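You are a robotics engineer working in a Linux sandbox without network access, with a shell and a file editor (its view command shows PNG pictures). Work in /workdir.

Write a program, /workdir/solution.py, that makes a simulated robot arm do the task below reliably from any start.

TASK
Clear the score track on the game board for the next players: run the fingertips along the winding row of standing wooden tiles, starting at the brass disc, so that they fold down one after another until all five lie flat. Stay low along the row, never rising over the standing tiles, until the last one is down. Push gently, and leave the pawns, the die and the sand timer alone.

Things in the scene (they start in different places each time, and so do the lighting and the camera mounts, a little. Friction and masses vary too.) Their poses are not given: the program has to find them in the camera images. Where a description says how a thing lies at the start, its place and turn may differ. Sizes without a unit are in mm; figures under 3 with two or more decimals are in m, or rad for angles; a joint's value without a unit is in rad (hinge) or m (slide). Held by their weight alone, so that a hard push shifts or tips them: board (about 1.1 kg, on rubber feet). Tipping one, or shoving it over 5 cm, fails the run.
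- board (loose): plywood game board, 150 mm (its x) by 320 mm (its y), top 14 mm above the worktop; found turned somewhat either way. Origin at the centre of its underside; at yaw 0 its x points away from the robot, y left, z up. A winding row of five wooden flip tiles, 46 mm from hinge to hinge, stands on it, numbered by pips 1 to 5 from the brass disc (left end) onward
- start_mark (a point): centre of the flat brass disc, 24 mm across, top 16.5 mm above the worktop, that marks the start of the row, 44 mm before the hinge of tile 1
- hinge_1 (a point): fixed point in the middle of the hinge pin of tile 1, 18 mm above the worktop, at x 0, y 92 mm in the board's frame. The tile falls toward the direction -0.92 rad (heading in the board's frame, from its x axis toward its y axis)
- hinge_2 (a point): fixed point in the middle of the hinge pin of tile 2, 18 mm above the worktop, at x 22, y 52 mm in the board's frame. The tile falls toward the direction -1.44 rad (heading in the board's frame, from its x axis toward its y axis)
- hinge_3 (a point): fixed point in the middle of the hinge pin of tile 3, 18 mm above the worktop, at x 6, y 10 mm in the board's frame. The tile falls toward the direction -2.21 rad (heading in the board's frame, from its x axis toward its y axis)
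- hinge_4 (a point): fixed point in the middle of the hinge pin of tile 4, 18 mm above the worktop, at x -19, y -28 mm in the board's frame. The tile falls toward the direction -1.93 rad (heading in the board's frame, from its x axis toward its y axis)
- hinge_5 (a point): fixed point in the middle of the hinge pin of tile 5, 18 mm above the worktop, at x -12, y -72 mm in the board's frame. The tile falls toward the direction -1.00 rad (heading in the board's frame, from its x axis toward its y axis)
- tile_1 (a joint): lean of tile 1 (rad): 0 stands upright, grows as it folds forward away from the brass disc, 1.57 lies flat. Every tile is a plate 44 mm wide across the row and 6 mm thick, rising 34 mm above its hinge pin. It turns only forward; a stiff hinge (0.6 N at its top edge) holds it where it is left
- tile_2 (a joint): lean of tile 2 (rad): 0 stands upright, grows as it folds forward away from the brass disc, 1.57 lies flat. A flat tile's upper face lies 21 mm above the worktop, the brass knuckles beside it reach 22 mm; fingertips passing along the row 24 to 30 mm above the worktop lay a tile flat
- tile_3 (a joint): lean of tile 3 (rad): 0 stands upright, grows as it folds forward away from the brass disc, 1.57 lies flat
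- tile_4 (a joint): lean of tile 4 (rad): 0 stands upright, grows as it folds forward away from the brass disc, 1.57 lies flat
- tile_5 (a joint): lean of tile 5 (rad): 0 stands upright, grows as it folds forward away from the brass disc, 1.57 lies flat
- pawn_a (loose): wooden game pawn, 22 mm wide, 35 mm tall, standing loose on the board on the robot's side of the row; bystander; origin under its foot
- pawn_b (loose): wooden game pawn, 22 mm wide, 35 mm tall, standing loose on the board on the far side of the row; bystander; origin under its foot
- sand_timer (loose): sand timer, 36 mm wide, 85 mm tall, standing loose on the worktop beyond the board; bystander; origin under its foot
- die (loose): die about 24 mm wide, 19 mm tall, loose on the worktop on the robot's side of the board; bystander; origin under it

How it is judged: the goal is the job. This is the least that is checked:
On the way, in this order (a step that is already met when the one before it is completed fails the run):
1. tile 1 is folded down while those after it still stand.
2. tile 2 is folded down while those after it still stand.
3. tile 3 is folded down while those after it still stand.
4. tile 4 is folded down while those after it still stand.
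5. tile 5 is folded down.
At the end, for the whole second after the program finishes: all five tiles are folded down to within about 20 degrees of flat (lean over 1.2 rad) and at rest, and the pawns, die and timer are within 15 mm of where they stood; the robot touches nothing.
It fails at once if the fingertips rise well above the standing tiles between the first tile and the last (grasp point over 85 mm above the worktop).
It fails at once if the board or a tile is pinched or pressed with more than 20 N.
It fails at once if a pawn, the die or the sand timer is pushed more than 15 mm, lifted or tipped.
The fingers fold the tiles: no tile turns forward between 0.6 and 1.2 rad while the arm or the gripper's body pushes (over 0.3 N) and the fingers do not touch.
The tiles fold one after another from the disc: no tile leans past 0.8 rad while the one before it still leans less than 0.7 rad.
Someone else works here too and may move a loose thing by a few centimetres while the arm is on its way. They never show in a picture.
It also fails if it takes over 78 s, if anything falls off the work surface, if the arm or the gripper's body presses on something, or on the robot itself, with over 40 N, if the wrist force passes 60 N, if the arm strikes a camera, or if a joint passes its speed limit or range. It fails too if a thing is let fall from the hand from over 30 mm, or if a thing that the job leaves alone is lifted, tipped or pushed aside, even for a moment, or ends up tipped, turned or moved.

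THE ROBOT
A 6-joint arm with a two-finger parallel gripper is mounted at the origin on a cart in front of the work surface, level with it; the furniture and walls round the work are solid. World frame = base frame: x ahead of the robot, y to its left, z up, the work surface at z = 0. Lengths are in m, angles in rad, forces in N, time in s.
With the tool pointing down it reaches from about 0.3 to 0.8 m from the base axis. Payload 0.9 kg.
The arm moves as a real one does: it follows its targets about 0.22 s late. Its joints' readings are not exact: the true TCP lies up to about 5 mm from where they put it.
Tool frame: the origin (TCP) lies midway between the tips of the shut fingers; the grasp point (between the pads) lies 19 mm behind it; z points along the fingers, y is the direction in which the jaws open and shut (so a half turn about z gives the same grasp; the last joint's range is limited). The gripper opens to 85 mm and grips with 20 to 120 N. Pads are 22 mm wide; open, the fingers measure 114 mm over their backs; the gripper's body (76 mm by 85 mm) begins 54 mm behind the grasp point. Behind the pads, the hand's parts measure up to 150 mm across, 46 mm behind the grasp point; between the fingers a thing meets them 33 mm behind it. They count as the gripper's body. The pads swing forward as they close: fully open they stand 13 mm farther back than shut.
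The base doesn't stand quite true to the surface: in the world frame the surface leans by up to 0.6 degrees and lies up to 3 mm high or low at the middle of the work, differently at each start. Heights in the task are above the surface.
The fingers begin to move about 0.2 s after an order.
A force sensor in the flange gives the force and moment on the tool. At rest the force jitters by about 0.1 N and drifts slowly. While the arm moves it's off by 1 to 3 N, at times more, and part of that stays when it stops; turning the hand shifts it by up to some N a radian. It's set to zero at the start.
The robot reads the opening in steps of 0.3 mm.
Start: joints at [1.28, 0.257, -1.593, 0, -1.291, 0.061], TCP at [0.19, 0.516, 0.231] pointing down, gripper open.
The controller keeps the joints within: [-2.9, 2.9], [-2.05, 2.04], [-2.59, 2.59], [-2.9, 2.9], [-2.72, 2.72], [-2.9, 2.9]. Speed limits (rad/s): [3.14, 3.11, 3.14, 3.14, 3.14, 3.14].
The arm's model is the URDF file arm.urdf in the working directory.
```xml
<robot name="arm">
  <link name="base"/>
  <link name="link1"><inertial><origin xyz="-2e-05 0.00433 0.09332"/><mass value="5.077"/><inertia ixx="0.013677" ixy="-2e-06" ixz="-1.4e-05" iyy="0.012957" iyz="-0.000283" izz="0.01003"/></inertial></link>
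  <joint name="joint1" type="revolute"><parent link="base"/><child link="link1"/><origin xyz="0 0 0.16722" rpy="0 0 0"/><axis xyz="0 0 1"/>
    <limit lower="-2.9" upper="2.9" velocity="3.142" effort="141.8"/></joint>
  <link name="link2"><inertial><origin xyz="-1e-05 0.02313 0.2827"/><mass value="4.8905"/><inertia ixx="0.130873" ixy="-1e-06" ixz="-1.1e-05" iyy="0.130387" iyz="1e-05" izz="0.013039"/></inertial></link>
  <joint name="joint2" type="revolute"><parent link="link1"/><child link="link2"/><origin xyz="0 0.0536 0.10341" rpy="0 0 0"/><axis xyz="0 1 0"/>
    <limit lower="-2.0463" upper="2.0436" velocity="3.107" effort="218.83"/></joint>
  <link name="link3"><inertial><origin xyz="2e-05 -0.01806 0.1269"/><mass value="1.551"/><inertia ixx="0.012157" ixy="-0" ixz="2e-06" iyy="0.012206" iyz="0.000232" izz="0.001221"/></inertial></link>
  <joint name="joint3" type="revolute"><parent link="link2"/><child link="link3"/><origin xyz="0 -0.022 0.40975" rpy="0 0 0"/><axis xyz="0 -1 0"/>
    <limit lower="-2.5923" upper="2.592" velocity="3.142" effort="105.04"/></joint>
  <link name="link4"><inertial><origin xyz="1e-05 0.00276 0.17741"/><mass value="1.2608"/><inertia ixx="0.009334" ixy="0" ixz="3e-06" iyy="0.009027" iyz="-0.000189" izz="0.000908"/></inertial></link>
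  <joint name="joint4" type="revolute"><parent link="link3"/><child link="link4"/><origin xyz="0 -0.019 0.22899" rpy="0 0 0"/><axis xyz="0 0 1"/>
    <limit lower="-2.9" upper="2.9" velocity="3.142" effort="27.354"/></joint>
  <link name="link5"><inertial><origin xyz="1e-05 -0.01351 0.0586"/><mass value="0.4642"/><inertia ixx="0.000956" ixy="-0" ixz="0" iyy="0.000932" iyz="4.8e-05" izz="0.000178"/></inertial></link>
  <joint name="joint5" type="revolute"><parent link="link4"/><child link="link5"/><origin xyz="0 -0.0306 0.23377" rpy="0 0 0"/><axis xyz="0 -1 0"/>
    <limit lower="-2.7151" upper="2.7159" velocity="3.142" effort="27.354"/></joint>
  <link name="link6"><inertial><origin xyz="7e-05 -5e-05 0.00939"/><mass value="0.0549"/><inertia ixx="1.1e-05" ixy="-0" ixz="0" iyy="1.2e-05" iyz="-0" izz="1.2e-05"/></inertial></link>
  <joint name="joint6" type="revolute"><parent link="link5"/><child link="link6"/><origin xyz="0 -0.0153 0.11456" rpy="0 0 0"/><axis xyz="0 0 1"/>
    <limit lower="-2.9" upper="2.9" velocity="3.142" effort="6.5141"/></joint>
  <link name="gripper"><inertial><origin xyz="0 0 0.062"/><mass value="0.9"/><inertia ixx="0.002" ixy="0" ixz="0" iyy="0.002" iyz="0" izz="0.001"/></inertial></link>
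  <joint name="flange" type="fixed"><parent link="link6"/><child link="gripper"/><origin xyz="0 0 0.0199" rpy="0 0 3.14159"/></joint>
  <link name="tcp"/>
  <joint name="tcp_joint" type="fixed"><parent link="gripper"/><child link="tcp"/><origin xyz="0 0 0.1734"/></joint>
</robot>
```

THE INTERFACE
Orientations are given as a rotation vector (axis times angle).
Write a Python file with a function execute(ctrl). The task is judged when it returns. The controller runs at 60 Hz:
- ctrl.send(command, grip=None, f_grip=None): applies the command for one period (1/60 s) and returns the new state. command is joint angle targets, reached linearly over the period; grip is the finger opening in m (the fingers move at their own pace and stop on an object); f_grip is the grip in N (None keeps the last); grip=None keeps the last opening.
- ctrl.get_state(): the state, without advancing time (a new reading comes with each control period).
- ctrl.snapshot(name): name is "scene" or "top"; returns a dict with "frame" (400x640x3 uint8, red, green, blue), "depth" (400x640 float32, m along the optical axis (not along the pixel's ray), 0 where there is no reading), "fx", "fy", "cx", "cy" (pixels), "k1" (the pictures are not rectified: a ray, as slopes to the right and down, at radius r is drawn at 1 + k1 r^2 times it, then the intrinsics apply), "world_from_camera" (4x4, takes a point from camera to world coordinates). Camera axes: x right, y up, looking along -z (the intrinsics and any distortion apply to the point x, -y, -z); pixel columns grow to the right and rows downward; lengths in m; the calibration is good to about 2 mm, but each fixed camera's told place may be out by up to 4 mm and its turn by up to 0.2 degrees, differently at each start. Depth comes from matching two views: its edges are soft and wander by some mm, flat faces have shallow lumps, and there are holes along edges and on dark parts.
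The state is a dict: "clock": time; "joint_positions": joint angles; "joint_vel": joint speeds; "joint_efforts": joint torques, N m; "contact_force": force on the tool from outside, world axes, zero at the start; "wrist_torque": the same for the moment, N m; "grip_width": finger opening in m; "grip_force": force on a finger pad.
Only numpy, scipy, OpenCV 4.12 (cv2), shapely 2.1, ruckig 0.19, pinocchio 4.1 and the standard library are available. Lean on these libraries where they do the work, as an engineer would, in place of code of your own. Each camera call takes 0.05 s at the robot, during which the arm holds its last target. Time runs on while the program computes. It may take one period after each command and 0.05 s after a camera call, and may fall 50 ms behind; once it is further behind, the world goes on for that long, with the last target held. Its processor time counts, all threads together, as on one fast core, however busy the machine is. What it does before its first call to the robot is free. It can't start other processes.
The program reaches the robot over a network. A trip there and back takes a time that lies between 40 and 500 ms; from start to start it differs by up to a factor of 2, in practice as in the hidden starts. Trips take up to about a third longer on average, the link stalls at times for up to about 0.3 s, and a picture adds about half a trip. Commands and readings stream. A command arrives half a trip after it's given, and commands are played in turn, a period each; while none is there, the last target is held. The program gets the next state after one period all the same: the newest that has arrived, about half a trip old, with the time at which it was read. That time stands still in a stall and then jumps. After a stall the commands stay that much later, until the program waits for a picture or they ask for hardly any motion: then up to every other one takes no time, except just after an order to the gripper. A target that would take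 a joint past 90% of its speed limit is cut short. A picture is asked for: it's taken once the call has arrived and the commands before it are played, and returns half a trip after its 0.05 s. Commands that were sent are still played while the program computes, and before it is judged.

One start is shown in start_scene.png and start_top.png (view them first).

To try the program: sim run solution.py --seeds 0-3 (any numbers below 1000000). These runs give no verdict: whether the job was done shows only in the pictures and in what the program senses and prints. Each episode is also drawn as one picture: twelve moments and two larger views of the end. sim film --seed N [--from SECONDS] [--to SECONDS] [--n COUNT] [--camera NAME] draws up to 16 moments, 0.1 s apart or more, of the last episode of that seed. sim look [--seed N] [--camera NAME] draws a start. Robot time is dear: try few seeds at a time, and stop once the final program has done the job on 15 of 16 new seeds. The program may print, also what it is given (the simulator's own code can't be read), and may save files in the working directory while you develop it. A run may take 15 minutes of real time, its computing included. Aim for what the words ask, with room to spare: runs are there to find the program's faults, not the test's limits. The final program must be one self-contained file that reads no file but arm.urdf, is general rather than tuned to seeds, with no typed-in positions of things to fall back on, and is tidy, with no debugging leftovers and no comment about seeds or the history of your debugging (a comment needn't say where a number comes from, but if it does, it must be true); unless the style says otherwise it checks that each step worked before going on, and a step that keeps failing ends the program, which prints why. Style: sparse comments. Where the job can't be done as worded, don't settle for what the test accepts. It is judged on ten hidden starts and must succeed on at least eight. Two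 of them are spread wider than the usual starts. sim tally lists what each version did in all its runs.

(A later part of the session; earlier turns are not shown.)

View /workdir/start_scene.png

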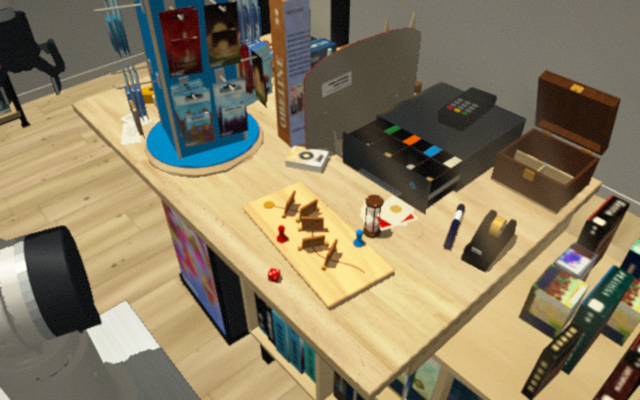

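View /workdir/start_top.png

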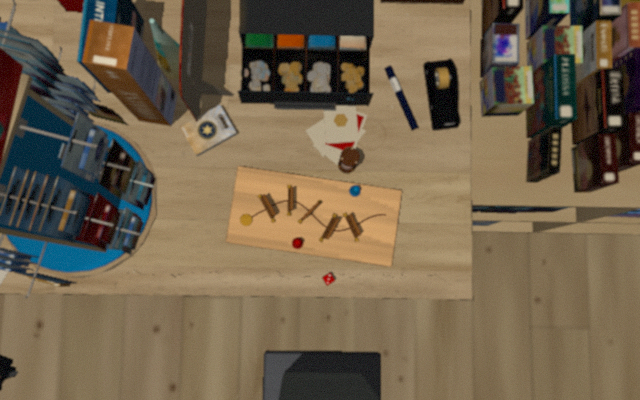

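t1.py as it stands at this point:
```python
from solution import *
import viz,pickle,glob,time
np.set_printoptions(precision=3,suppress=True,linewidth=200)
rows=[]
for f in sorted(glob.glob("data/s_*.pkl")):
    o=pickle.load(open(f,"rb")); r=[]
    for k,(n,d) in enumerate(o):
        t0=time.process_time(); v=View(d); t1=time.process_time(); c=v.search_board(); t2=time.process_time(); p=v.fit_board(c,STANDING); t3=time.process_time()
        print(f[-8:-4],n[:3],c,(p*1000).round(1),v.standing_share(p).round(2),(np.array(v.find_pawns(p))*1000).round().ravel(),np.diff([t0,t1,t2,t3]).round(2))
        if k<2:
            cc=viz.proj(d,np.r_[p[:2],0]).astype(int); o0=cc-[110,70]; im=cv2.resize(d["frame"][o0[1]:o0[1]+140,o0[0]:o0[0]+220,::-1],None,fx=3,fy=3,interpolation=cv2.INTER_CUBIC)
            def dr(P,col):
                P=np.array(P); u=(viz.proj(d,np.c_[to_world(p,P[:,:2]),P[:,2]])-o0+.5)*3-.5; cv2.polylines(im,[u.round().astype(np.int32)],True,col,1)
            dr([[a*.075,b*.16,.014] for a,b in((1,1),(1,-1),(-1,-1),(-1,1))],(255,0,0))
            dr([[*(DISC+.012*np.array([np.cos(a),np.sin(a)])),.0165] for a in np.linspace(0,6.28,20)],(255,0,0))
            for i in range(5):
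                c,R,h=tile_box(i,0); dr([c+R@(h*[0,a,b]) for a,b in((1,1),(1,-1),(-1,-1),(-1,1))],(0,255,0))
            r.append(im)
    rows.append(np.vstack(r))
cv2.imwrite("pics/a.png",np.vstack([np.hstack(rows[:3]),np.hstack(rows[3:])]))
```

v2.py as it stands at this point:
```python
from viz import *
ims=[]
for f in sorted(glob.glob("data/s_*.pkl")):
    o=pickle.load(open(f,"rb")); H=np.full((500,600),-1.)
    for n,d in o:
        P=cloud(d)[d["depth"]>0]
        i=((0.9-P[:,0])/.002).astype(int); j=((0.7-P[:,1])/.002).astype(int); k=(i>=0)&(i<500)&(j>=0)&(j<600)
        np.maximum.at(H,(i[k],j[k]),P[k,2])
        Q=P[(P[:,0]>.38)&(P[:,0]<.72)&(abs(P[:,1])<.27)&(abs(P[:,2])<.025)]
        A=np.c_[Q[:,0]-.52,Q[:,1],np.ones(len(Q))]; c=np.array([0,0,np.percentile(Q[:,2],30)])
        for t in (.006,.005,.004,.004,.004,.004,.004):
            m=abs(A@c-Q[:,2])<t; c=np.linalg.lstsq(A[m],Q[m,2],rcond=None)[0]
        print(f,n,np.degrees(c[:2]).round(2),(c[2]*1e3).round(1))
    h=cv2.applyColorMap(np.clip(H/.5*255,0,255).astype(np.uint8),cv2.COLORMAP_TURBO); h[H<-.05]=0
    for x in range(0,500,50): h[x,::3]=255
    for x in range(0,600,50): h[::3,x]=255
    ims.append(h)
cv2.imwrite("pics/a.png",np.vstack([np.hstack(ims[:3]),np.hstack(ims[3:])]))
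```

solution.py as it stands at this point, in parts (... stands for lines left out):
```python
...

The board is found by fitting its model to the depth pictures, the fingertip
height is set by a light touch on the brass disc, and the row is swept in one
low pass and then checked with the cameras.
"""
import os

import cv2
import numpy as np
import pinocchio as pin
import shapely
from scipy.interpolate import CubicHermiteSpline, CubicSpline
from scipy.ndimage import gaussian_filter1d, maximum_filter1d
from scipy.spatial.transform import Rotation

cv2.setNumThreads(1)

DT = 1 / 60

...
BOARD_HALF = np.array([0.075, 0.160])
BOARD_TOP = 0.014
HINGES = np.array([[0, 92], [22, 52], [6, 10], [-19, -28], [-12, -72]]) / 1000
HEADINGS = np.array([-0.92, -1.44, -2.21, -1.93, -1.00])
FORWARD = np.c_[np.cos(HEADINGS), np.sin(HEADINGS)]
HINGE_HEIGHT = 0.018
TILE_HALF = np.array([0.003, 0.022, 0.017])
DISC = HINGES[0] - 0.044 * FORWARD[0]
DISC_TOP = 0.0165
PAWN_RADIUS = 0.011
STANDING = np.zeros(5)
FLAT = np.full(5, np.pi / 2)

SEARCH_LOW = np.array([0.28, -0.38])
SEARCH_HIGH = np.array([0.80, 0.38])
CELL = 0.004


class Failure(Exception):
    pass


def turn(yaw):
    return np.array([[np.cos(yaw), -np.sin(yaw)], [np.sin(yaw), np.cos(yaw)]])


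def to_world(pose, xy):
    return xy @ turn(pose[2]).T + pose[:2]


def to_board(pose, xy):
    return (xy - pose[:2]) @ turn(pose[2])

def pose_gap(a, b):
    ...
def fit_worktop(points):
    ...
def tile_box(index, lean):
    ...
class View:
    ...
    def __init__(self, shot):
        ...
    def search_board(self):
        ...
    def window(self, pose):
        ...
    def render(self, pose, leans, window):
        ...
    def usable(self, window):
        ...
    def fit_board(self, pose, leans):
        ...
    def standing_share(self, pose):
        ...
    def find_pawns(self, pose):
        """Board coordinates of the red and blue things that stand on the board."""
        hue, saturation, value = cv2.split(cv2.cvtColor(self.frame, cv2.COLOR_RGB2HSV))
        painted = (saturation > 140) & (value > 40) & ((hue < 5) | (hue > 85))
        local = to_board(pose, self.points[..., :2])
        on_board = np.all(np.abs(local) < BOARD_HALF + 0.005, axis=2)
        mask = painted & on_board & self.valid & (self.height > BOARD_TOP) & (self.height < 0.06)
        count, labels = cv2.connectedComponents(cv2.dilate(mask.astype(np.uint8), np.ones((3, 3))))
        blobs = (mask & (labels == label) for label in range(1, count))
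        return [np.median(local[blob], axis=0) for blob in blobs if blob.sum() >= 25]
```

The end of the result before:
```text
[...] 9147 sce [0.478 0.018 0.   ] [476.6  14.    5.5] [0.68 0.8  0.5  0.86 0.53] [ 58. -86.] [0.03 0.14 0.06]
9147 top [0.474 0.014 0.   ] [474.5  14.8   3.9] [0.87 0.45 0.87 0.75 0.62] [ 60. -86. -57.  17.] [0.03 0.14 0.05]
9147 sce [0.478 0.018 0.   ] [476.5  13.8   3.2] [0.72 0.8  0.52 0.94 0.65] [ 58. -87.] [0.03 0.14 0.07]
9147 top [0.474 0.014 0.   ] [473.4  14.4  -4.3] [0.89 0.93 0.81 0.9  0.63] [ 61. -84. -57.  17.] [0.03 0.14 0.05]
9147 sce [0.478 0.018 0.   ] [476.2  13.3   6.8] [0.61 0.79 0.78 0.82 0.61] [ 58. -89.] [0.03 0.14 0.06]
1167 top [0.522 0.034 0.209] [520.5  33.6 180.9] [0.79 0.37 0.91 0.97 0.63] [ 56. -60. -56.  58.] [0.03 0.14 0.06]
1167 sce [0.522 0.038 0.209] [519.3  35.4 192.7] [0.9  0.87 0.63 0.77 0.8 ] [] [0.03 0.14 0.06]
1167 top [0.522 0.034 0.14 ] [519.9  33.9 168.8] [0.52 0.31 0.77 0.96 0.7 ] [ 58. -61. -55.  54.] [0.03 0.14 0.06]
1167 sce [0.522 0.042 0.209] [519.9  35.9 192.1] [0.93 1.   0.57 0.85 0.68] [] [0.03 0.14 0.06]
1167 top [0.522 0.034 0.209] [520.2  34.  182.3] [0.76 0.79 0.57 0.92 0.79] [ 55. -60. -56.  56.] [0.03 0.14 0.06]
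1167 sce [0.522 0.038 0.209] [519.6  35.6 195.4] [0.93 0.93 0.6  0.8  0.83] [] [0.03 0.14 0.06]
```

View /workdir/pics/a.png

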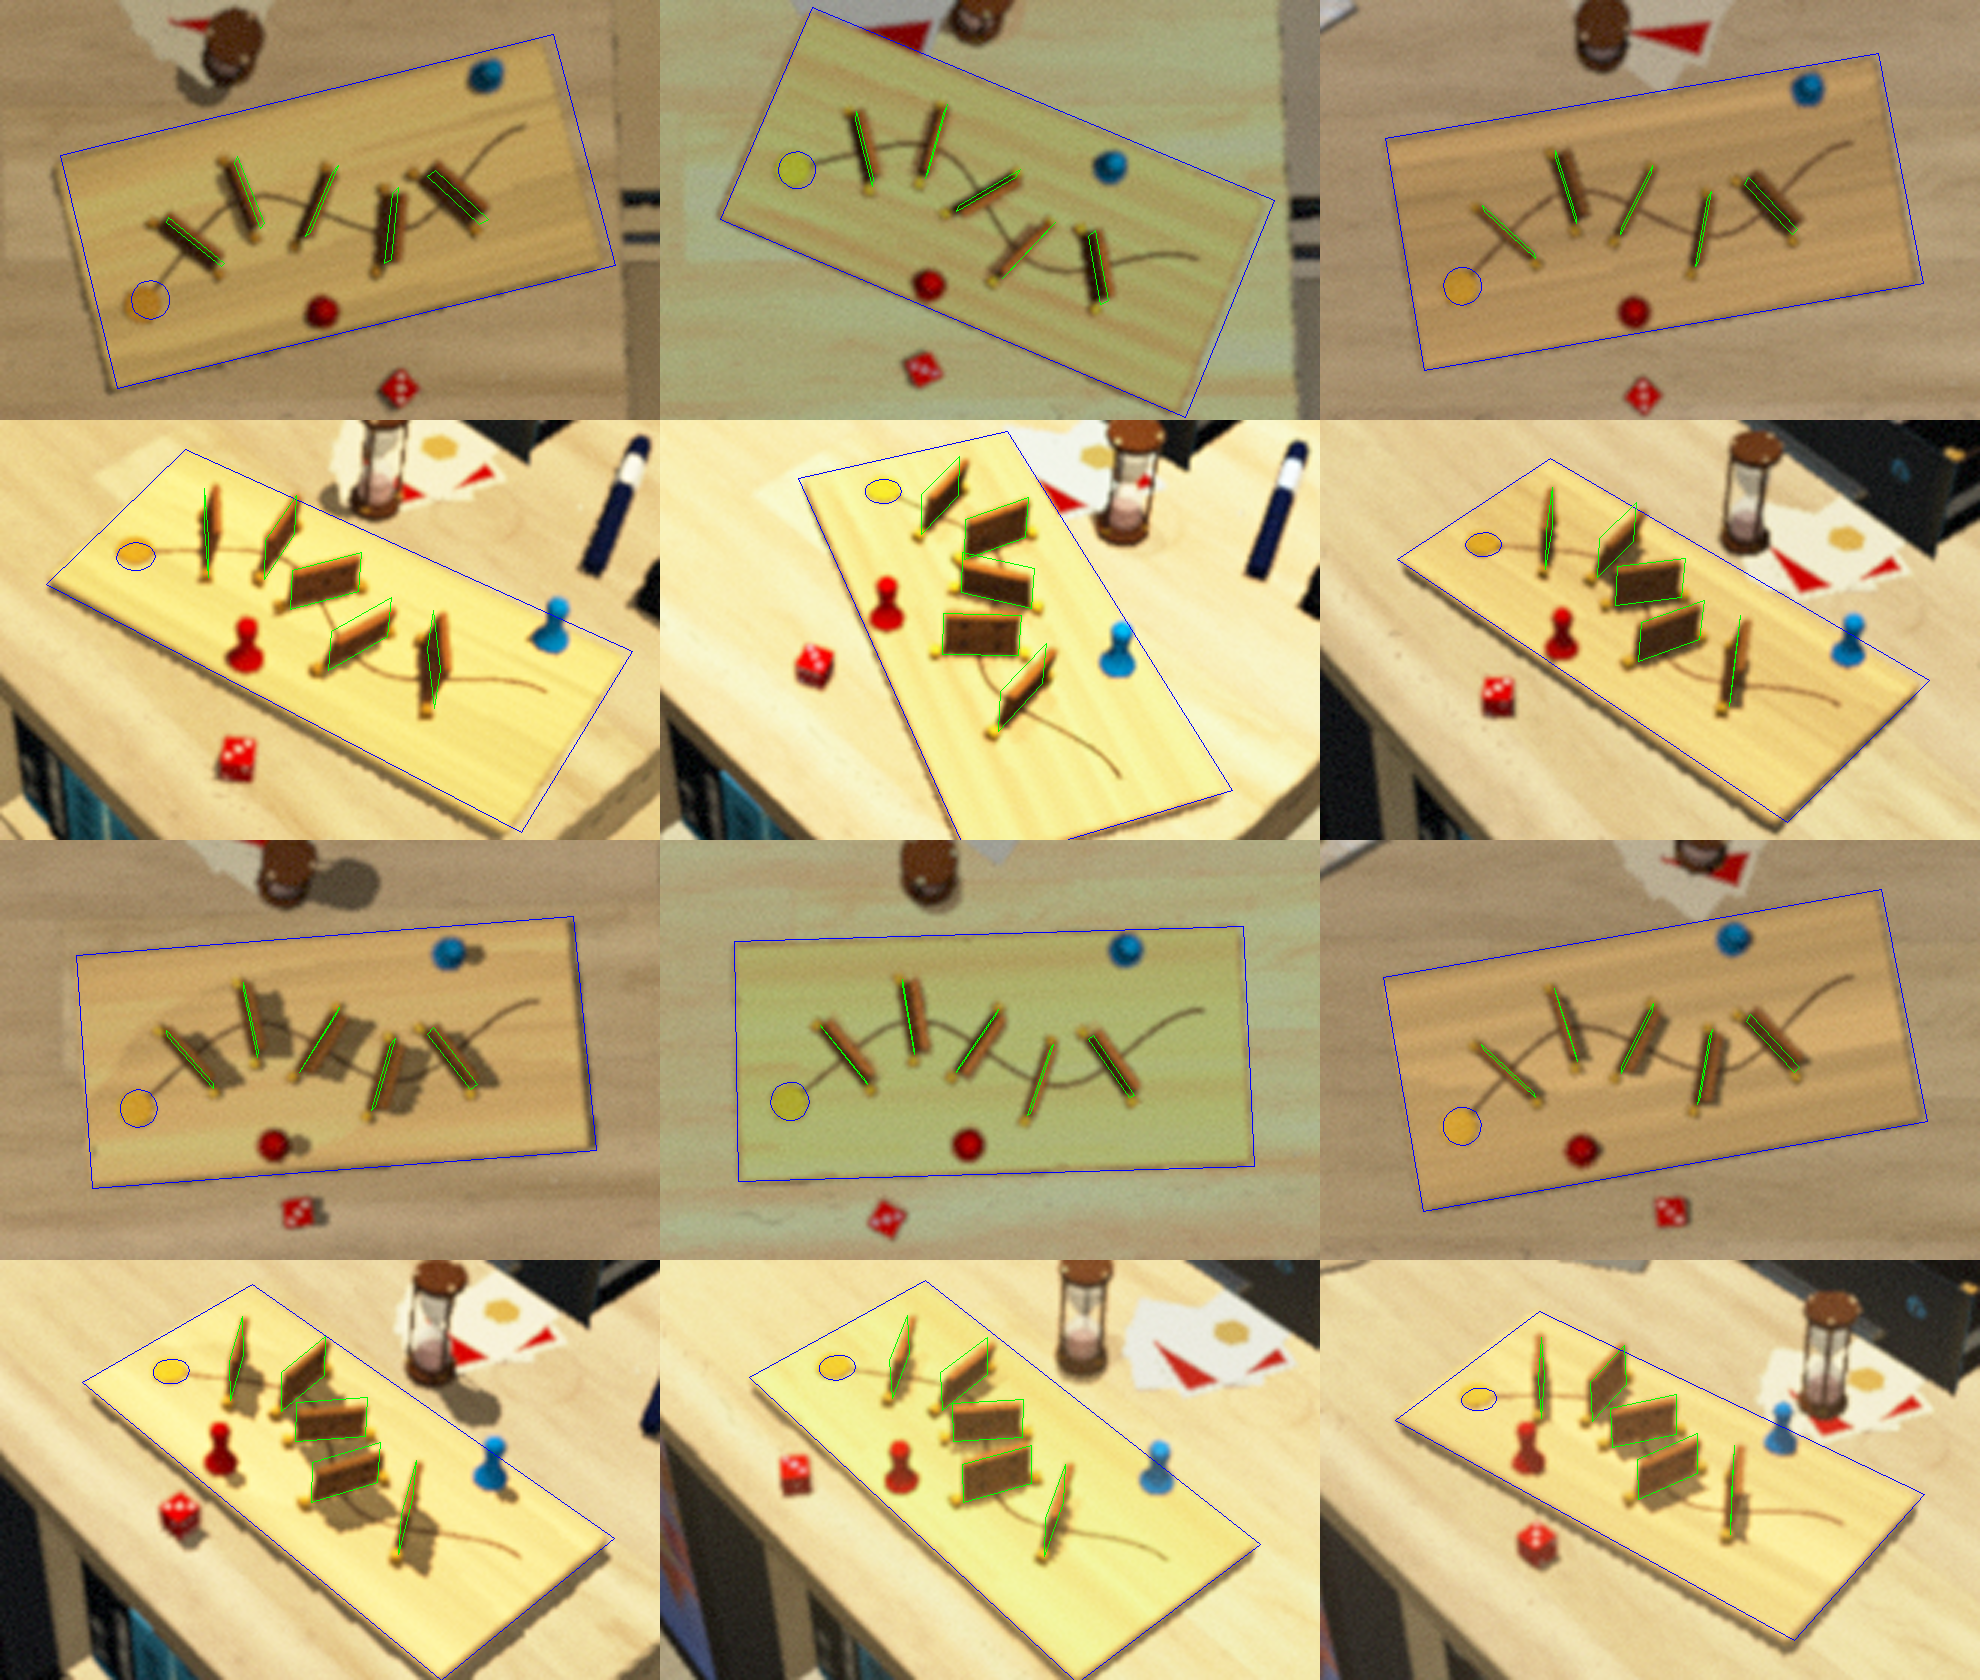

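```bash
cd /workdir; sed -i 's/saturation > 140/saturation > 90/' solution.py
python3 - <<'E'
s=open('solution.py').read()
s=s.replace('''CELL = 0.004
''','''CELL = 0.004

TRAVEL_HEIGHT = 0.16
HOVER_HEIGHT = 0.07
SWEEP_HEIGHT = 0.026
HEIGHT_DOUBT = 0.011
SWEEP_SPEED = 0.022
TOUCH_SPEED = 0.002
TOUCH_FORCE = 2.5
FORCE_LIMIT = 10.0
FINGER_RADIUS = 0.018
''')
s+='''

class Arm:
    """Cartesian motion with the fingers pointing down; a pose is (x, y, z, yaw)."""

    def __init__(self, ctrl):
        self.model = pin.buildModelFromUrdf("arm.urdf")
        self.data = self.model.createData()
        self.tcp = self.model.getFrameId("tcp")
        self.ctrl = ctrl
        self.state = ctrl.get_state()
        self.joints = np.array(self.state["joint_positions"])
        start = self.forward(self.joints)
        self.target = np.r_[start.translation, np.arctan2(start.rotation[1, 0], start.rotation[0, 0])]

    def forward(self, joints):
        pin.framesForwardKinematics(self.model, self.data, np.asarray(joints))
        return self.data.oMf[self.tcp].copy()

    def inverse(self, pose):
        goal = pin.SE3(pin.rpy.rpyToMatrix(np.pi, 0, pose[3]), np.array(pose[:3]))
        joints = self.joints
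        for _ in range(20):
            error = pin.log6(self.forward(joints).actInv(goal)).vector
            if np.linalg.norm(error) < 1e-6:
                if np.all((joints > self.model.lowerPositionLimit) & (joints < self.model.upperPositionLimit)):
                    return joints
                break
            jacobian = pin.computeFrameJacobian(self.model, self.data, joints, self.tcp)
            joints = joints + np.linalg.solve(jacobian, error)
        raise Failure(f"{np.round(pose[:3], 3)} is out of reach")

    @property
    def position(self):
        return self.forward(self.state["joint_positions"]).translation

    @property
    def force(self):
        return np.array(self.state["contact_force"])

    def step(self, pose, **grip):
        self.joints, self.target = self.inverse(pose), np.array(pose)
        self.state = self.ctrl.send(self.joints, **grip)

    def hold(self, seconds):
        """Stand still and return the mean force."""
        forces = []
        for _ in range(round(seconds / DT)):
            self.step(self.target)
            forces.append(self.force)
        return np.mean(forces, axis=0)

    def settle(self):
        calm = 0
        for _ in range(round(4 / DT)):
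            self.step(self.target)
            arrived = np.linalg.norm(self.position - self.target[:3]) < 0.002
            calm = calm + 1 if arrived and np.abs(self.state["joint_vel"]).max() < 0.01 else 0
            if calm >= 8:
                return
        raise Failure("the arm does not come to rest at its target")

    def follow(self, poses, force_limit):
        """Play the poses; on too much force, go back to where it began and give up."""
        rest = self.force
        for index, pose in enumerate(poses):
            self.step(pose)
            excess = np.linalg.norm(self.force - rest)
            if excess > force_limit:
                met = np.linalg.norm(poses[:index + 1, :3] - self.position, axis=1).argmin()
                for back in poses[max(met - 20, 0):index][::-1]:
                    self.step(back)
                raise Failure(f"the hand met {excess:.0f} N at {np.round(self.position, 3)}")
        self.settle()

    def move(self, waypoints, speed, force_limit=FORCE_LIMIT):
        """Smooth motion from the present target through the waypoints."""
        knots = np.vstack([self.target, waypoints])
        along = np.r_[0, np.cumsum(np.linalg.norm(np.diff(knots, axis=0) * [1, 1, 1, 0.15], axis=1) + 1e-6)]
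        time = np.linspace(0, 1, round((0.5 + along[-1] / speed) / DT))
        progress = time ** 3 * (10 - 15 * time + 6 * time ** 2)
        self.follow(PchipInterpolator(along, knots)(progress * along[-1]), force_limit)

    def move_to_height(self, z, speed):
        self.move([np.r_[self.target[:2], z, self.target[3]]], speed)


class Board:
    """Where the board and the pawns are, kept up to date with the scene camera."""

    def __init__(self, ctrl):
        self.ctrl = ctrl
        for _ in range(3):
            views = [View(ctrl.snapshot(name)) for name in ("top", "scene")]
            poses = [view.fit_board(view.search_board(), STANDING) for view in views]
            shares = np.fmax(*(view.standing_share(pose) for view, pose in zip(views, poses)))
            if pose_gap(*poses) < 0.025 and np.all(shares > 0.3):
                break
        else:
            raise Failure("the cameras do not agree on a board with five standing tiles")
        self.pose = np.mean(poses, axis=0)
        self.scene_bias = poses[1] - self.pose
        self.slope = np.mean([view.slope for view in views], axis=0)
        self.pawns = views[0].find_pawns(poses[0])

    def look_again(self):
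        """Update the board and the pawns; true if the board has been moved."""
        for _ in range(3):
            view = View(self.ctrl.snapshot("scene"))
            seen = view.fit_board(view.search_board(), STANDING)
            if np.sum(view.standing_share(seen) > 0.3) >= 3:
                break
        else:
            raise Failure("the board is no longer to be seen")
        moved = pose_gap(seen - self.scene_bias, self.pose) > 0.006
        print("DBG look", (seen - self.scene_bias - self.pose).round(4), np.round(view.find_pawns(seen), 3).tolist())
        if moved:
            self.pose = seen - self.scene_bias
        pawns = view.find_pawns(seen)
        self.pawns = pawns if len(pawns) >= 2 else pawns + self.pawns
        return moved

    def standing_tiles(self):
        views = [View(self.ctrl.snapshot(name)) for name in ("top", "scene")]
        poses = self.pose - self.scene_bias, self.pose + self.scene_bias
        shares = np.array([view.standing_share(pose) for view, pose in zip(views, poses)])
        print("DBG shares", shares.round(2).tolist())
        if np.isnan(shares).all(axis=0).any():
            raise Failure("some tiles are hidden from both cameras, so the result is unchecked")
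        return (np.flatnonzero(np.nanmean(shares, axis=0) > 0.3) + 1).tolist()


def hand_yaw(arm, board):
    """The jaw axis runs along the board, which keeps the wide side of the hand off the timer."""
    return arm.target[3] + (board.pose[2] - arm.target[3] + np.pi / 2) % np.pi - np.pi / 2


def approach(arm, board):
    """Shut the fingers, draw in toward the base, clear of the shop fittings, and go out to the disc."""
    arm.step(arm.target, grip=0.0, f_grip=20.0)
    disc, start = to_world(board.pose, DISC), arm.target
    bearings = np.arctan2(start[1], start[0]), np.arctan2(disc[1], disc[0])
    yaw = hand_yaw(arm, board)
    waypoints = []
    for share in (0.3, 0.7):
        bearing = np.interp(share, (0, 1), bearings)
        waypoints.append([0.38 * np.cos(bearing), 0.38 * np.sin(bearing), start[2],
                          np.interp(share, (0, 1), (start[3], yaw))])
    arm.move(waypoints + [[*disc, TRAVEL_HEIGHT, yaw]], 0.17, force_limit=20.0)
    if arm.state["grip_width"] > 0.003:
        raise Failure("the fingers did not shut")


def hover_over_disc(arm, board):
    arm.move_to_height(HOVER_HEIGHT, 0.08)
    for _ in range(4):
        board.look_again()
        disc = to_world(board.pose, DISC)
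        if np.linalg.norm(disc - arm.target[:2]) < 0.002:
            return
        arm.move([[*disc, HOVER_HEIGHT, hand_yaw(arm, board)]], 0.06)
    raise Failure("the board keeps moving")


def touch_disc(arm):
    """Feel for the disc and return the height of the worktop under it, as the joints read it."""
    arm.move_to_height(DISC_TOP + HEIGHT_DOUBT, 0.04)
    rest = arm.hold(0.3)[2]
    while arm.force[2] - rest < TOUCH_FORCE:
        if arm.target[2] < DISC_TOP - HEIGHT_DOUBT:
            raise Failure("the fingertips did not find the brass disc")
        lead = arm.position[2] - arm.target[2]
        arm.step(arm.target - [0, 0, TOUCH_SPEED * DT * (lead < 0.0015), 0])
    contact = arm.position[2]
    print("DBG contact", contact, arm.target[2], arm.state["clock"])
    arm.move_to_height(contact - DISC_TOP + SWEEP_HEIGHT, 0.03)
    return contact - DISC_TOP


def plan_row(pawns):
    """Fingertip track in the board frame: through each hinge along its tile, bent away from near pawns."""
    knots = np.vstack([DISC, HINGES, HINGES[-1] + 0.032 * FORWARD[-1]])
    along = np.r_[0, np.cumsum(np.linalg.norm(np.diff(knots, axis=0), axis=1))]
    curve = CubicHermiteSpline(along, knots, np.vstack([FORWARD[0], FORWARD, FORWARD[-1]]))
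    track = curve(np.arange(0, along[-1], 0.001))
    shift = np.zeros(len(track))
    for pawn in pawns:
        lack = PAWN_RADIUS + FINGER_RADIUS + 0.015 - np.linalg.norm(track - pawn, axis=1)
        side = np.sign(track[lack.argmax(), 0] - pawn[0])
        shift += side * gaussian_filter1d(maximum_filter1d(np.clip(lack, 0, 0.014), 25), 8)
    track[:, 0] += shift
    line = shapely.LineString(track)
    if any(line.distance(shapely.Point(pawn)) < PAWN_RADIUS + 0.011 for pawn in pawns):
        raise Failure("a pawn stands in the way of the row")
    return line


def sweep(arm, board, worktop):
    line = plan_row(board.pawns)
    speeds = np.ones(round(line.length / SWEEP_SPEED / DT))
    progress = np.cumsum(np.convolve(speeds, np.hanning(30)))
    track = shapely.line_interpolate_point(line, progress / progress[-1], normalized=True)
    xy = to_world(board.pose, shapely.get_coordinates(track))
    z = worktop + SWEEP_HEIGHT + (xy - arm.target[:2]) @ board.slope
    poses = np.c_[xy, z, np.full(len(z), arm.target[3])]
    arm.move(poses[:1], 0.03)
    print("DBG sweep", arm.state["clock"], board.pose.tolist(), board.slope)
    arm.follow(poses, FORCE_LIMIT)


def withdraw(arm):
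    """Rise and draw back, so that both cameras see the row."""
    x, y, _, yaw = arm.target
    bearing = np.arctan2(y, x) - 0.25
    arm.move_to_height(0.12, 0.08)
    arm.move([[0.34 * np.cos(bearing), 0.34 * np.sin(bearing), 0.2, yaw]], 0.15, force_limit=20.0)


def execute(ctrl):
    arm = Arm(ctrl)
    try:
        board = Board(ctrl)
        approach(arm, board)
        for _ in range(2):
            hover_over_disc(arm, board)
            worktop = touch_disc(arm)
            if not board.look_again():
                break
        else:
            raise Failure("the board keeps moving")
        sweep(arm, board, worktop)
        withdraw(arm)
        standing = board.standing_tiles()
        if standing:
            raise Failure(f"tiles {standing} are not flat after the sweep")
        print("All five tiles are down.")
    except Failure as failure:
        print(f"Stopped: {failure}.")
'''
s=s.replace("CubicSpline\n","PchipInterpolator\n",1).replace("import os\n\n","")
open('solution.py','w').write(s)
E
cat > wrap_tail.py <<'E'

_execute=execute
class _Rec:
    def __init__(s,c): s.c=c; s.log=[]; s.shots=[]
    def get_state(s): return s.c.get_state()
    def send(s,q,**k):
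        st=s.c.send(q,**k); s.log.append((np.array(q),st)); return st
    def snapshot(s,n):
        d=s.c.snapshot(n); s.shots.append((n,d)); return d
def execute(ctrl):
    import pickle
    r=_Rec(ctrl)
    try: _execute(r)
    finally:
        k=int(r.shots[0][1]["frame"].sum()); print("log",k)
        pickle.dump((r.log,r.shots),open(f"/workdir/data/r_{k}.pkl","wb"))
E
OMP_NUM_THREADS=1 python3 t1.py | cut -c1-8,60-140 | tail -14
python3 - <<'E'
from solution import *
class C:
    def get_state(s): return dict(joint_positions=np.array([1.28, 0.257, -1.593, 0, -1.291, 0.061]))
a=Arm(C()); print(a.target, a.inverse(a.target))
for yaw in (0,np.pi):
  for p in ([.3,.3,.23],[.5,.15,.03],[.55,-.2,.03],[.3,-.16,.2]):
    try: a.joints=a.inverse(np.r_[p,yaw]); print(yaw,a.joints.round(2))
    except Exception as e: print(e)
E
```

```text
2006 top.63 1.14 1.08 0.71] [ 56. -78. -58.  43.] [0.03 0.14 0.06]
2006 sce.52 0.66 0.52 0.75] [-58.  41.  55. -79.] [0.02 0.14 0.07]
9147 top 0.87 0.8  0.67] [ 61. -85. -55.  16.] [0.03 0.14 0.05]
9147 sce 0.5  0.86 0.53] [ 60. -85.] [0.03 0.14 0.07]
9147 top 0.87 0.75 0.62] [ 60. -86. -57.  17.] [0.03 0.14 0.05]
9147 sce 0.52 0.94 0.65] [ 60. -84.] [0.03 0.14 0.07]
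9147 top 0.81 0.9  0.63] [ 61. -85. -57.  17.] [0.03 0.14 0.05]
9147 sce 0.78 0.82 0.61] [ 61. -86.] [0.03 0.14 0.07]
1167 top 0.91 0.97 0.63] [ 55. -60. -56.  58.] [0.03 0.14 0.06]
1167 sce 0.63 0.77 0.8 ] [ 56. -62.] [0.03 0.14 0.06]
1167 top 0.77 0.96 0.7 ] [ 58. -61. -55.  54.] [0.03 0.14 0.06]
1167 sce 0.57 0.85 0.68] [ 57. -62.] [0.03 0.14 0.06]
1167 top 0.57 0.92 0.79] [ 55. -60. -56.  56.] [0.03 0.14 0.06]
1167 sce 0.6  0.8  0.83] [ 56. -62.] [0.03 0.14 0.07]
[0.18935804 0.51656836 0.23153044 1.21900264] [ 1.28000000e+00  2.57428071e-01 -1.59247146e+00 -3.29582284e-12
 -1.29169312e+00  6.10000107e-02]
0 [ 0.86 -0.04 -1.93  0.   -1.26  0.86]
0 [ 0.36  0.43 -1.85 -0.   -0.85  0.36]
0 [-0.29  0.56 -1.67 -0.   -0.92 -0.29]
0 [-0.39 -0.23 -2.16 -0.   -1.21 -0.39]
3.141592653589793 [ 0.86 -0.04 -1.93  0.   -1.26 -2.28]
3.141592653589793 [ 0.36  0.43 -1.85  0.   -0.85 -2.79]
[ 0.55 -0.2   0.03] is out of reach
[ 0.3  -0.16  0.2 ] is out of reach
```

```bash
cd /workdir; python3 - <<'E'
import re
s=open('solution.py').read()
a=s.index("def hand_yaw"); b=s.index("def approach")
s=s[:a]+s[b:]
s=s.replace("    yaw = hand_yaw(arm, board)\n","    # The jaw axis runs along the board, which keeps the wide side of the hand off the timer.\n    yaw = board.pose[2]\n").replace("hand_yaw(arm, board)","board.pose[2]")
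s=s.replace("(hue < 5)","(hue < 8)")
open('solution.py','w').write(s)
E
OMP_NUM_THREADS=1 python3 t1.py | sed 's/\[[^]]*\]//;s/\[[^]]*\]//;s/\[[^]]*\]//' | awk 'NR%6==1||NR%6==2'
cat solution.py wrap_tail.py > dev.py; sim run dev.py --seeds 0-1
```

```text
8445 top    [  58. -109.  -60.   24.] [0.05 0.14 0.07]
8445 sce    [  53. -117.  -61.   23.] [0.03 0.14 0.07]
2252 top    [ 52. -56. -64.  20.] [0.03 0.15 0.08]
2252 sce    [-61.  15.  53. -61.] [0.03 0.15 0.07]
6208 top    [  57. -110.  -63.   23.] [0.03 0.14 0.06]
6208 sce    [ -63.   23.   55. -111.] [0.03 0.14 0.07]
2006 top    [ 57. -79. -57.  44.] [0.03 0.14 0.05]
2006 sce    [-58.  41.  55. -80.] [0.03 0.14 0.07]
9147 top    [ 61. -85. -55.  16.] [0.03 0.14 0.05]
9147 sce    [-58.  17.  60. -85.] [0.03 0.14 0.07]
1167 top    [ 55. -60. -57.  58.] [0.03 0.14 0.06]
1167 sce    [ 56. -62. -57.  57.] [0.03 0.14 0.06]
seed 0: ran (19.13 s, 0.62 s of it while the program computed)
  peaks (forces smoothed over 0.04 s; joint_speed as a share of its limit): {'wrist_N': 14.04, 'joint_speed': 0.22}
  printed:
    DBG look [-0.0001  0.0008  0.0054] [[0.057, -0.063], [-0.057, 0.057]]
    DBG contact 0.01957572324605733 0.018300000000000052 16.4917
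    Stopped: the hand met 10 N at [0.47  0.154 0.019].
    log 78541167
seed 1: ran (19.99 s, 0.73 s of it while the program computed)
  peaks (forces smoothed over 0.04 s; joint_speed as a share of its limit): {'wrist_N': 12.28, 'joint_speed': 0.23}
  printed:
    DBG look [ 0.0001  0.     -0.0165] [[0.055, -0.115], [-0.06, 0.023]]
    DBG contact 0.016659460458911313 0.015633333333333402 17.15
    Stopped: the hand met 10 N at [0.457 0.046 0.021].
    log 73818445
seed 0 drawn, picture: /workdir/pics/film_8_0.png
seed 1 drawn, picture: /workdir/pics/film_8_1.png
2 run
```

```bash
cd /workdir; python3 -c "import matplotlib" ; cat > pl.py <<'E'
from solution import *
import pickle,sys
class C:
    def get_state(s): return dict(joint_positions=np.array([1.28, 0.257, -1.593, 0, -1.291, 0.061]))
a=Arm(C())
def load(k):
    log,shots=pickle.load(open(f"data/r_{k}.pkl","rb"))
    t=np.array([s["clock"] for q,s in log]); c=np.array([a.forward(q).translation for q,s in log]); m=np.array([a.forward(s["joint_positions"]).translation for q,s in log]); F=np.array([s["contact_force"] for q,s in log])
    return t,c,m,F
def panel(t,ys,title,lim=None):
    im=np.full((230,1500,3),255,np.uint8); lo,hi=lim or (min(y.min() for y in ys),max(y.max() for y in ys))
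    for v in np.linspace(lo,hi,6):
        y=int(215-(v-lo)/(hi-lo)*200); cv2.line(im,(60,y),(1500,y),(220,)*3); cv2.putText(im,f"{v:.1f}",(0,y+4),0,.45,(0,0,0))
    X=lambda t_:60+(t_-t[0])/(t[-1]-t[0])*1430
    for v in np.arange(np.ceil(t[0]),t[-1]): cv2.line(im,(int(X(v)),10),(int(X(v)),215),(230,)*3); cv2.putText(im,f"{v:.0f}",(int(X(v)),228),0,.4,(0,0,0))
    for y,col in zip(ys,[(0,0,255),(0,150,0),(255,0,0)]): cv2.polylines(im,[np.c_[X(t),215-(y-lo)/(hi-lo)*200].astype(np.int32)],False,col,1,cv2.LINE_AA)
    cv2.putText(im,title,(70,14),0,.5,(0,0,0)); return im
if __name__=="__main__":
    P=[]
    for k in sys.argv[3:]:
        t,c,m,F=load(k); s=(t>float(sys.argv[1]))&(t<float(sys.argv[2]))
        P+=[panel(t[s],[c[s,2]*1e3,m[s,2]*1e3],k+" z cmd(red) meas(green)",(10,35)),panel(t[s],list(F[s].T),"F xyz=rgb")]
    cv2.imwrite("pics/a.png",np.vstack(P))
E
python3 pl.py 9 30 78541167 73818445
```

View /workdir/pics/a.png

View /workdir/pics/film_8_0.png

```text
Traceback (most recent call last):
  File "<string>", line 1, in <module>
    import matplotlib
ModuleNotFoundError: No module named 'matplotlib'
```

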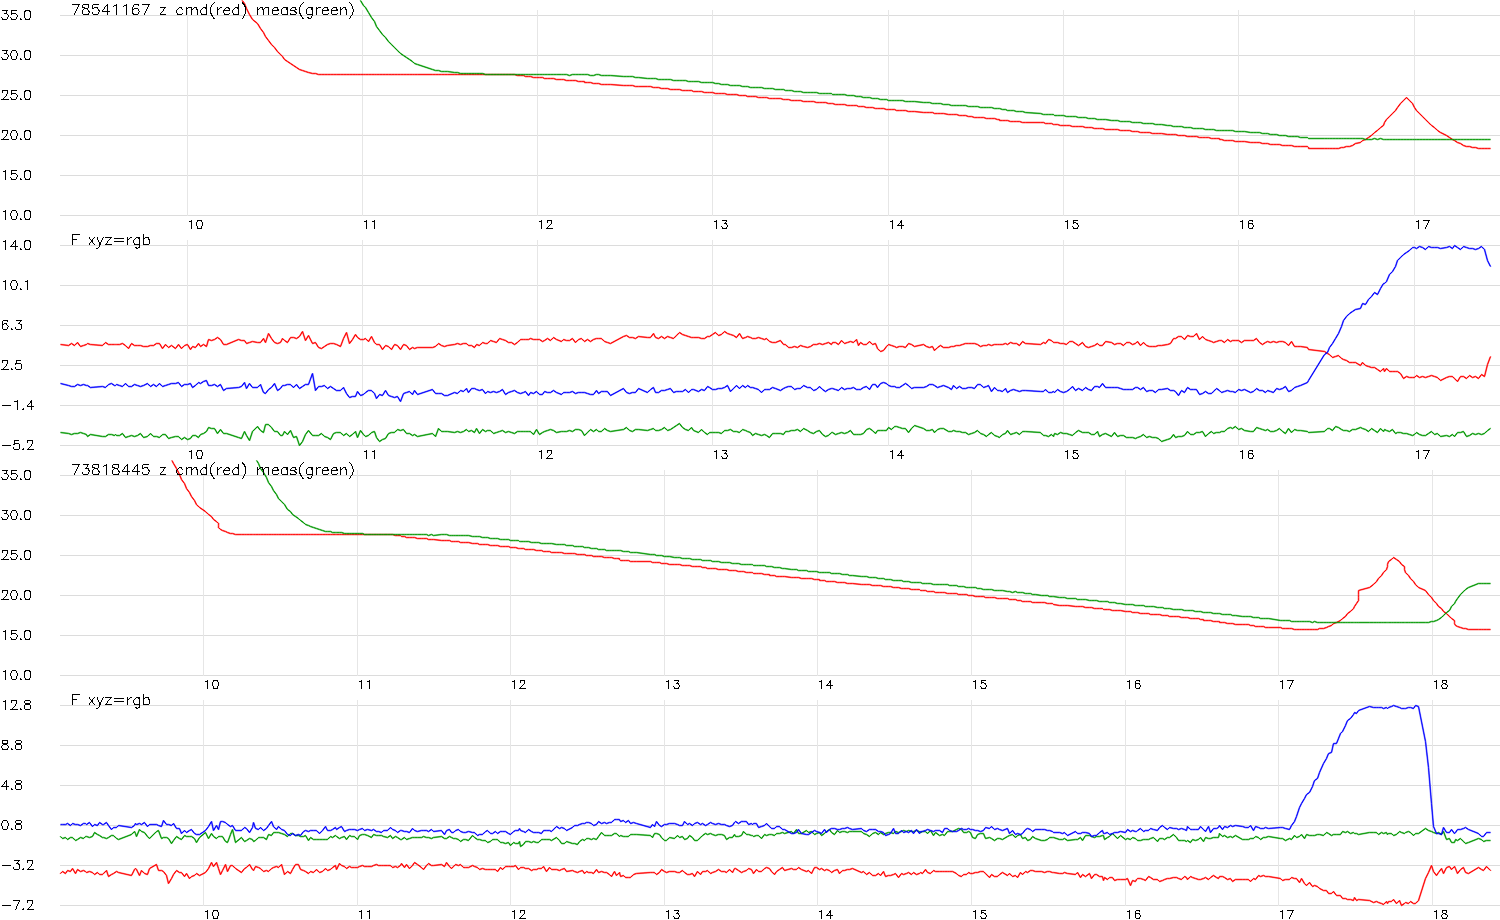

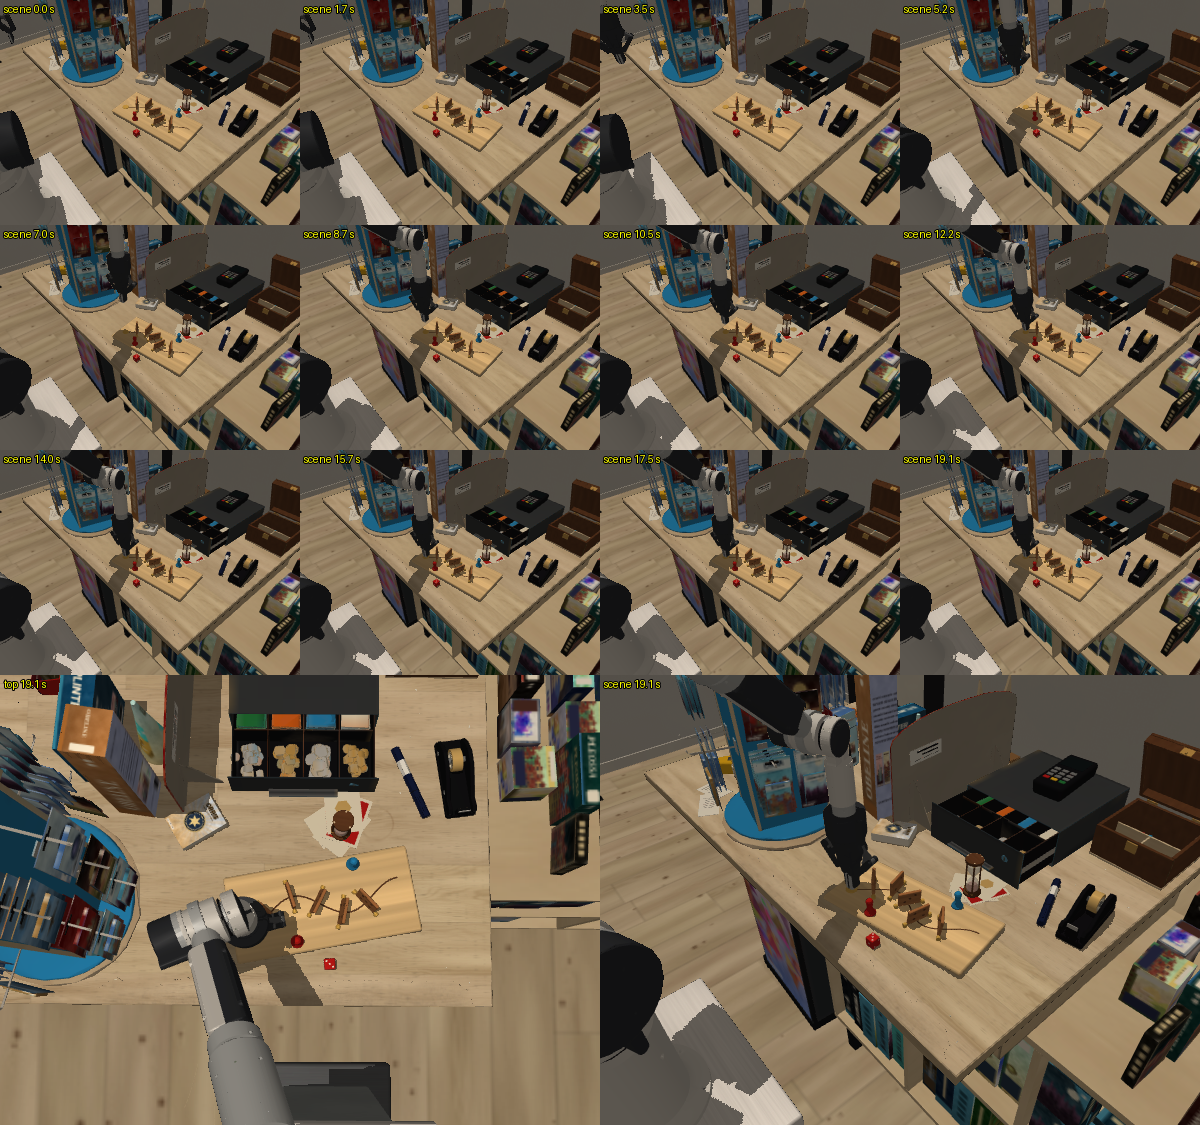

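```bash
cd /workdir; python3 - <<'E'
s=open('solution.py').read()
a=s.index("def touch_disc"); b=s.index("def plan_row")
s=s[:a]+'''def touch_disc(arm, expected, doubt):
    """Feel for the disc and return the height of the worktop under it, as the joints read it."""
    arm.move_to_height(expected + DISC_TOP + doubt, 0.04)
    recent = deque([arm.hold(0.2)[2]] * 120, maxlen=120)
    while arm.target[2] > expected + DISC_TOP - doubt:
        # The target never leads the arm by much, which caps the force however late the readings are.
        lowest = min(arm.position[2] - TOUCH_LEAD, arm.target[2])
        arm.step(np.r_[arm.target[:2], max(arm.target[2] - TOUCH_SPEED * DT, lowest), arm.target[3]])
        recent.append(arm.force[2])
        rest = np.median(recent)
        if arm.force[2] - rest > TOUCH_FORCE:
            pressed = arm.hold(0.4)[2] - rest
            if pressed > TOUCH_FORCE and arm.position[2] - arm.target[2] > 0.0001:
                worktop = arm.position[2] - DISC_TOP
                print("DBG contact", worktop, pressed, arm.position[2] - arm.target[2], arm.state["clock"])
                arm.move_to_height(worktop + SWEEP_HEIGHT, 0.03, force_limit=np.inf)
                return worktop
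    raise Failure("the fingertips did not find the brass disc")


'''+s[b:]
s=s.replace("TOUCH_FORCE = 2.5\n","TOUCH_LEAD = 0.0006\nTOUCH_FORCE = 2.0\n").replace("TOUCH_SPEED = 0.002","TOUCH_SPEED = 0.0013")
s=s.replace("import cv2\n","from collections import deque\n\nimport cv2\n",1)
s=s.replace('''z, speed):
        self.move([np.r_[self.target[:2], z, self.target[3]]], speed)''','''z, speed, force_limit=FORCE_LIMIT):
        self.move([np.r_[self.target[:2], z, self.target[3]]], speed, force_limit)''')
s=s.replace('''        for _ in range(2):
            hover_over_disc(arm, board)
            worktop = touch_disc(arm)
''','''        worktop = 0.0
        for doubt in (HEIGHT_DOUBT, 0.005):
            hover_over_disc(arm, board)
            worktop = touch_disc(arm, worktop, doubt)
''')
a=s.index("def withdraw"); b=s.index("def execute")
s=s[:a]+'''def withdraw(arm):
    """Rise and draw back to the left, so that both cameras see the row."""
    arm.move_to_height(0.13, 0.09)
    arm.move([[*polar(INNER_RADIUS, 0.6), 0.2, arm.target[3]]], 0.17, force_limit=TRAVEL_FORCE_LIMIT)


'''+s[b:]
s=s.replace('''    waypoints = []
    for share in (0.3, 0.7):
        bearing = np.interp(share, (0, 1), bearings)
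        waypoints.append([0.38 * np.cos(bearing), 0.38 * np.sin(bearing), start[2],
                          np.interp(share, (0, 1), (start[3], yaw))])
''','''    waypoints = [[*polar(INNER_RADIUS, np.interp(share, (0, 1), bearings)), start[2],
                  np.interp(share, (0, 1), (start[3], yaw))] for share in (0.3, 0.7)]
''').replace("force_limit=20.0","force_limit=TRAVEL_FORCE_LIMIT")
s=s.replace("FORCE_LIMIT = 10.0\n","FORCE_LIMIT = 10.0\nTRAVEL_FORCE_LIMIT = 20.0\n").replace("TRAVEL_HEIGHT = 0.16\n","INNER_RADIUS = 0.37\nTRAVEL_HEIGHT = 0.16\n")
s=s.replace("def to_world",'''def polar(radius, bearing):
    return radius * np.cos(bearing), radius * np.sin(bearing)


def to_world''')
open('solution.py','w').write(s)
E
cat solution.py wrap_tail.py > dev.py; sim run dev.py --seeds 0,5
```

```text
seed 0: ran (45.76 s, 0.96 s of it while the program computed)
  peaks (forces smoothed over 0.04 s; joint_speed as a share of its limit): {'wrist_N': 8.69, 'joint_speed': 0.23}
  printed:
    DBG look [-0.0001  0.0005  0.0071] [[0.056, -0.063], [-0.057, 0.056]]
    DBG contact 0.0030132589986612973 4.305116103158515 0.0005126032061396162 21.075
    DBG look [0.0002 0.0006 0.0113] [[0.055, -0.064], [-0.057, 0.057]]
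    DBG sweep 24.0583 [0.519877875944345, 0.034485166680015625, 0.18682667478663972] [0.00214844 0.0076307 ]
    DBG shares [[0.26, -0.01, 0.24, 0.19, 0.29], [0.05, -0.03, -0.02, 0.07, -0.0]]
    All five tiles are down.
    log 78541167
seed 5: ran (53.95 s, 1.01 s of it while the program computed)
  peaks (forces smoothed over 0.04 s; joint_speed as a share of its limit): {'wrist_N': 7.38, 'joint_speed': 0.22}
  printed:
    DBG look [0.0004 0.0005 0.0085] [[-0.061, 0.015], [0.052, -0.062]]
    DBG contact -0.0009477115132523334 3.6329539990636204 0.0004915206956577871 27.975
    DBG look [ 0.0009  0.0005 -0.0014] [[-0.061, 0.016], [0.052, -0.063]]
    DBG sweep 31.2167 [0.5178623220409833, -0.06426910839113696, -0.4193950542090913] [0.00116146 0.00724746]
    DBG shares [[0.08, -0.13, 0.09, 0.33, 0.08], [-0.05, 0.1, 0.02, 0.12, 0.17]]
    All five tiles are down.
    log 74492252
seed 0 drawn, picture: /workdir/pics/film_10_0.png
seed 5 drawn, picture: /workdir/pics/film_10_5.png
2 run
```

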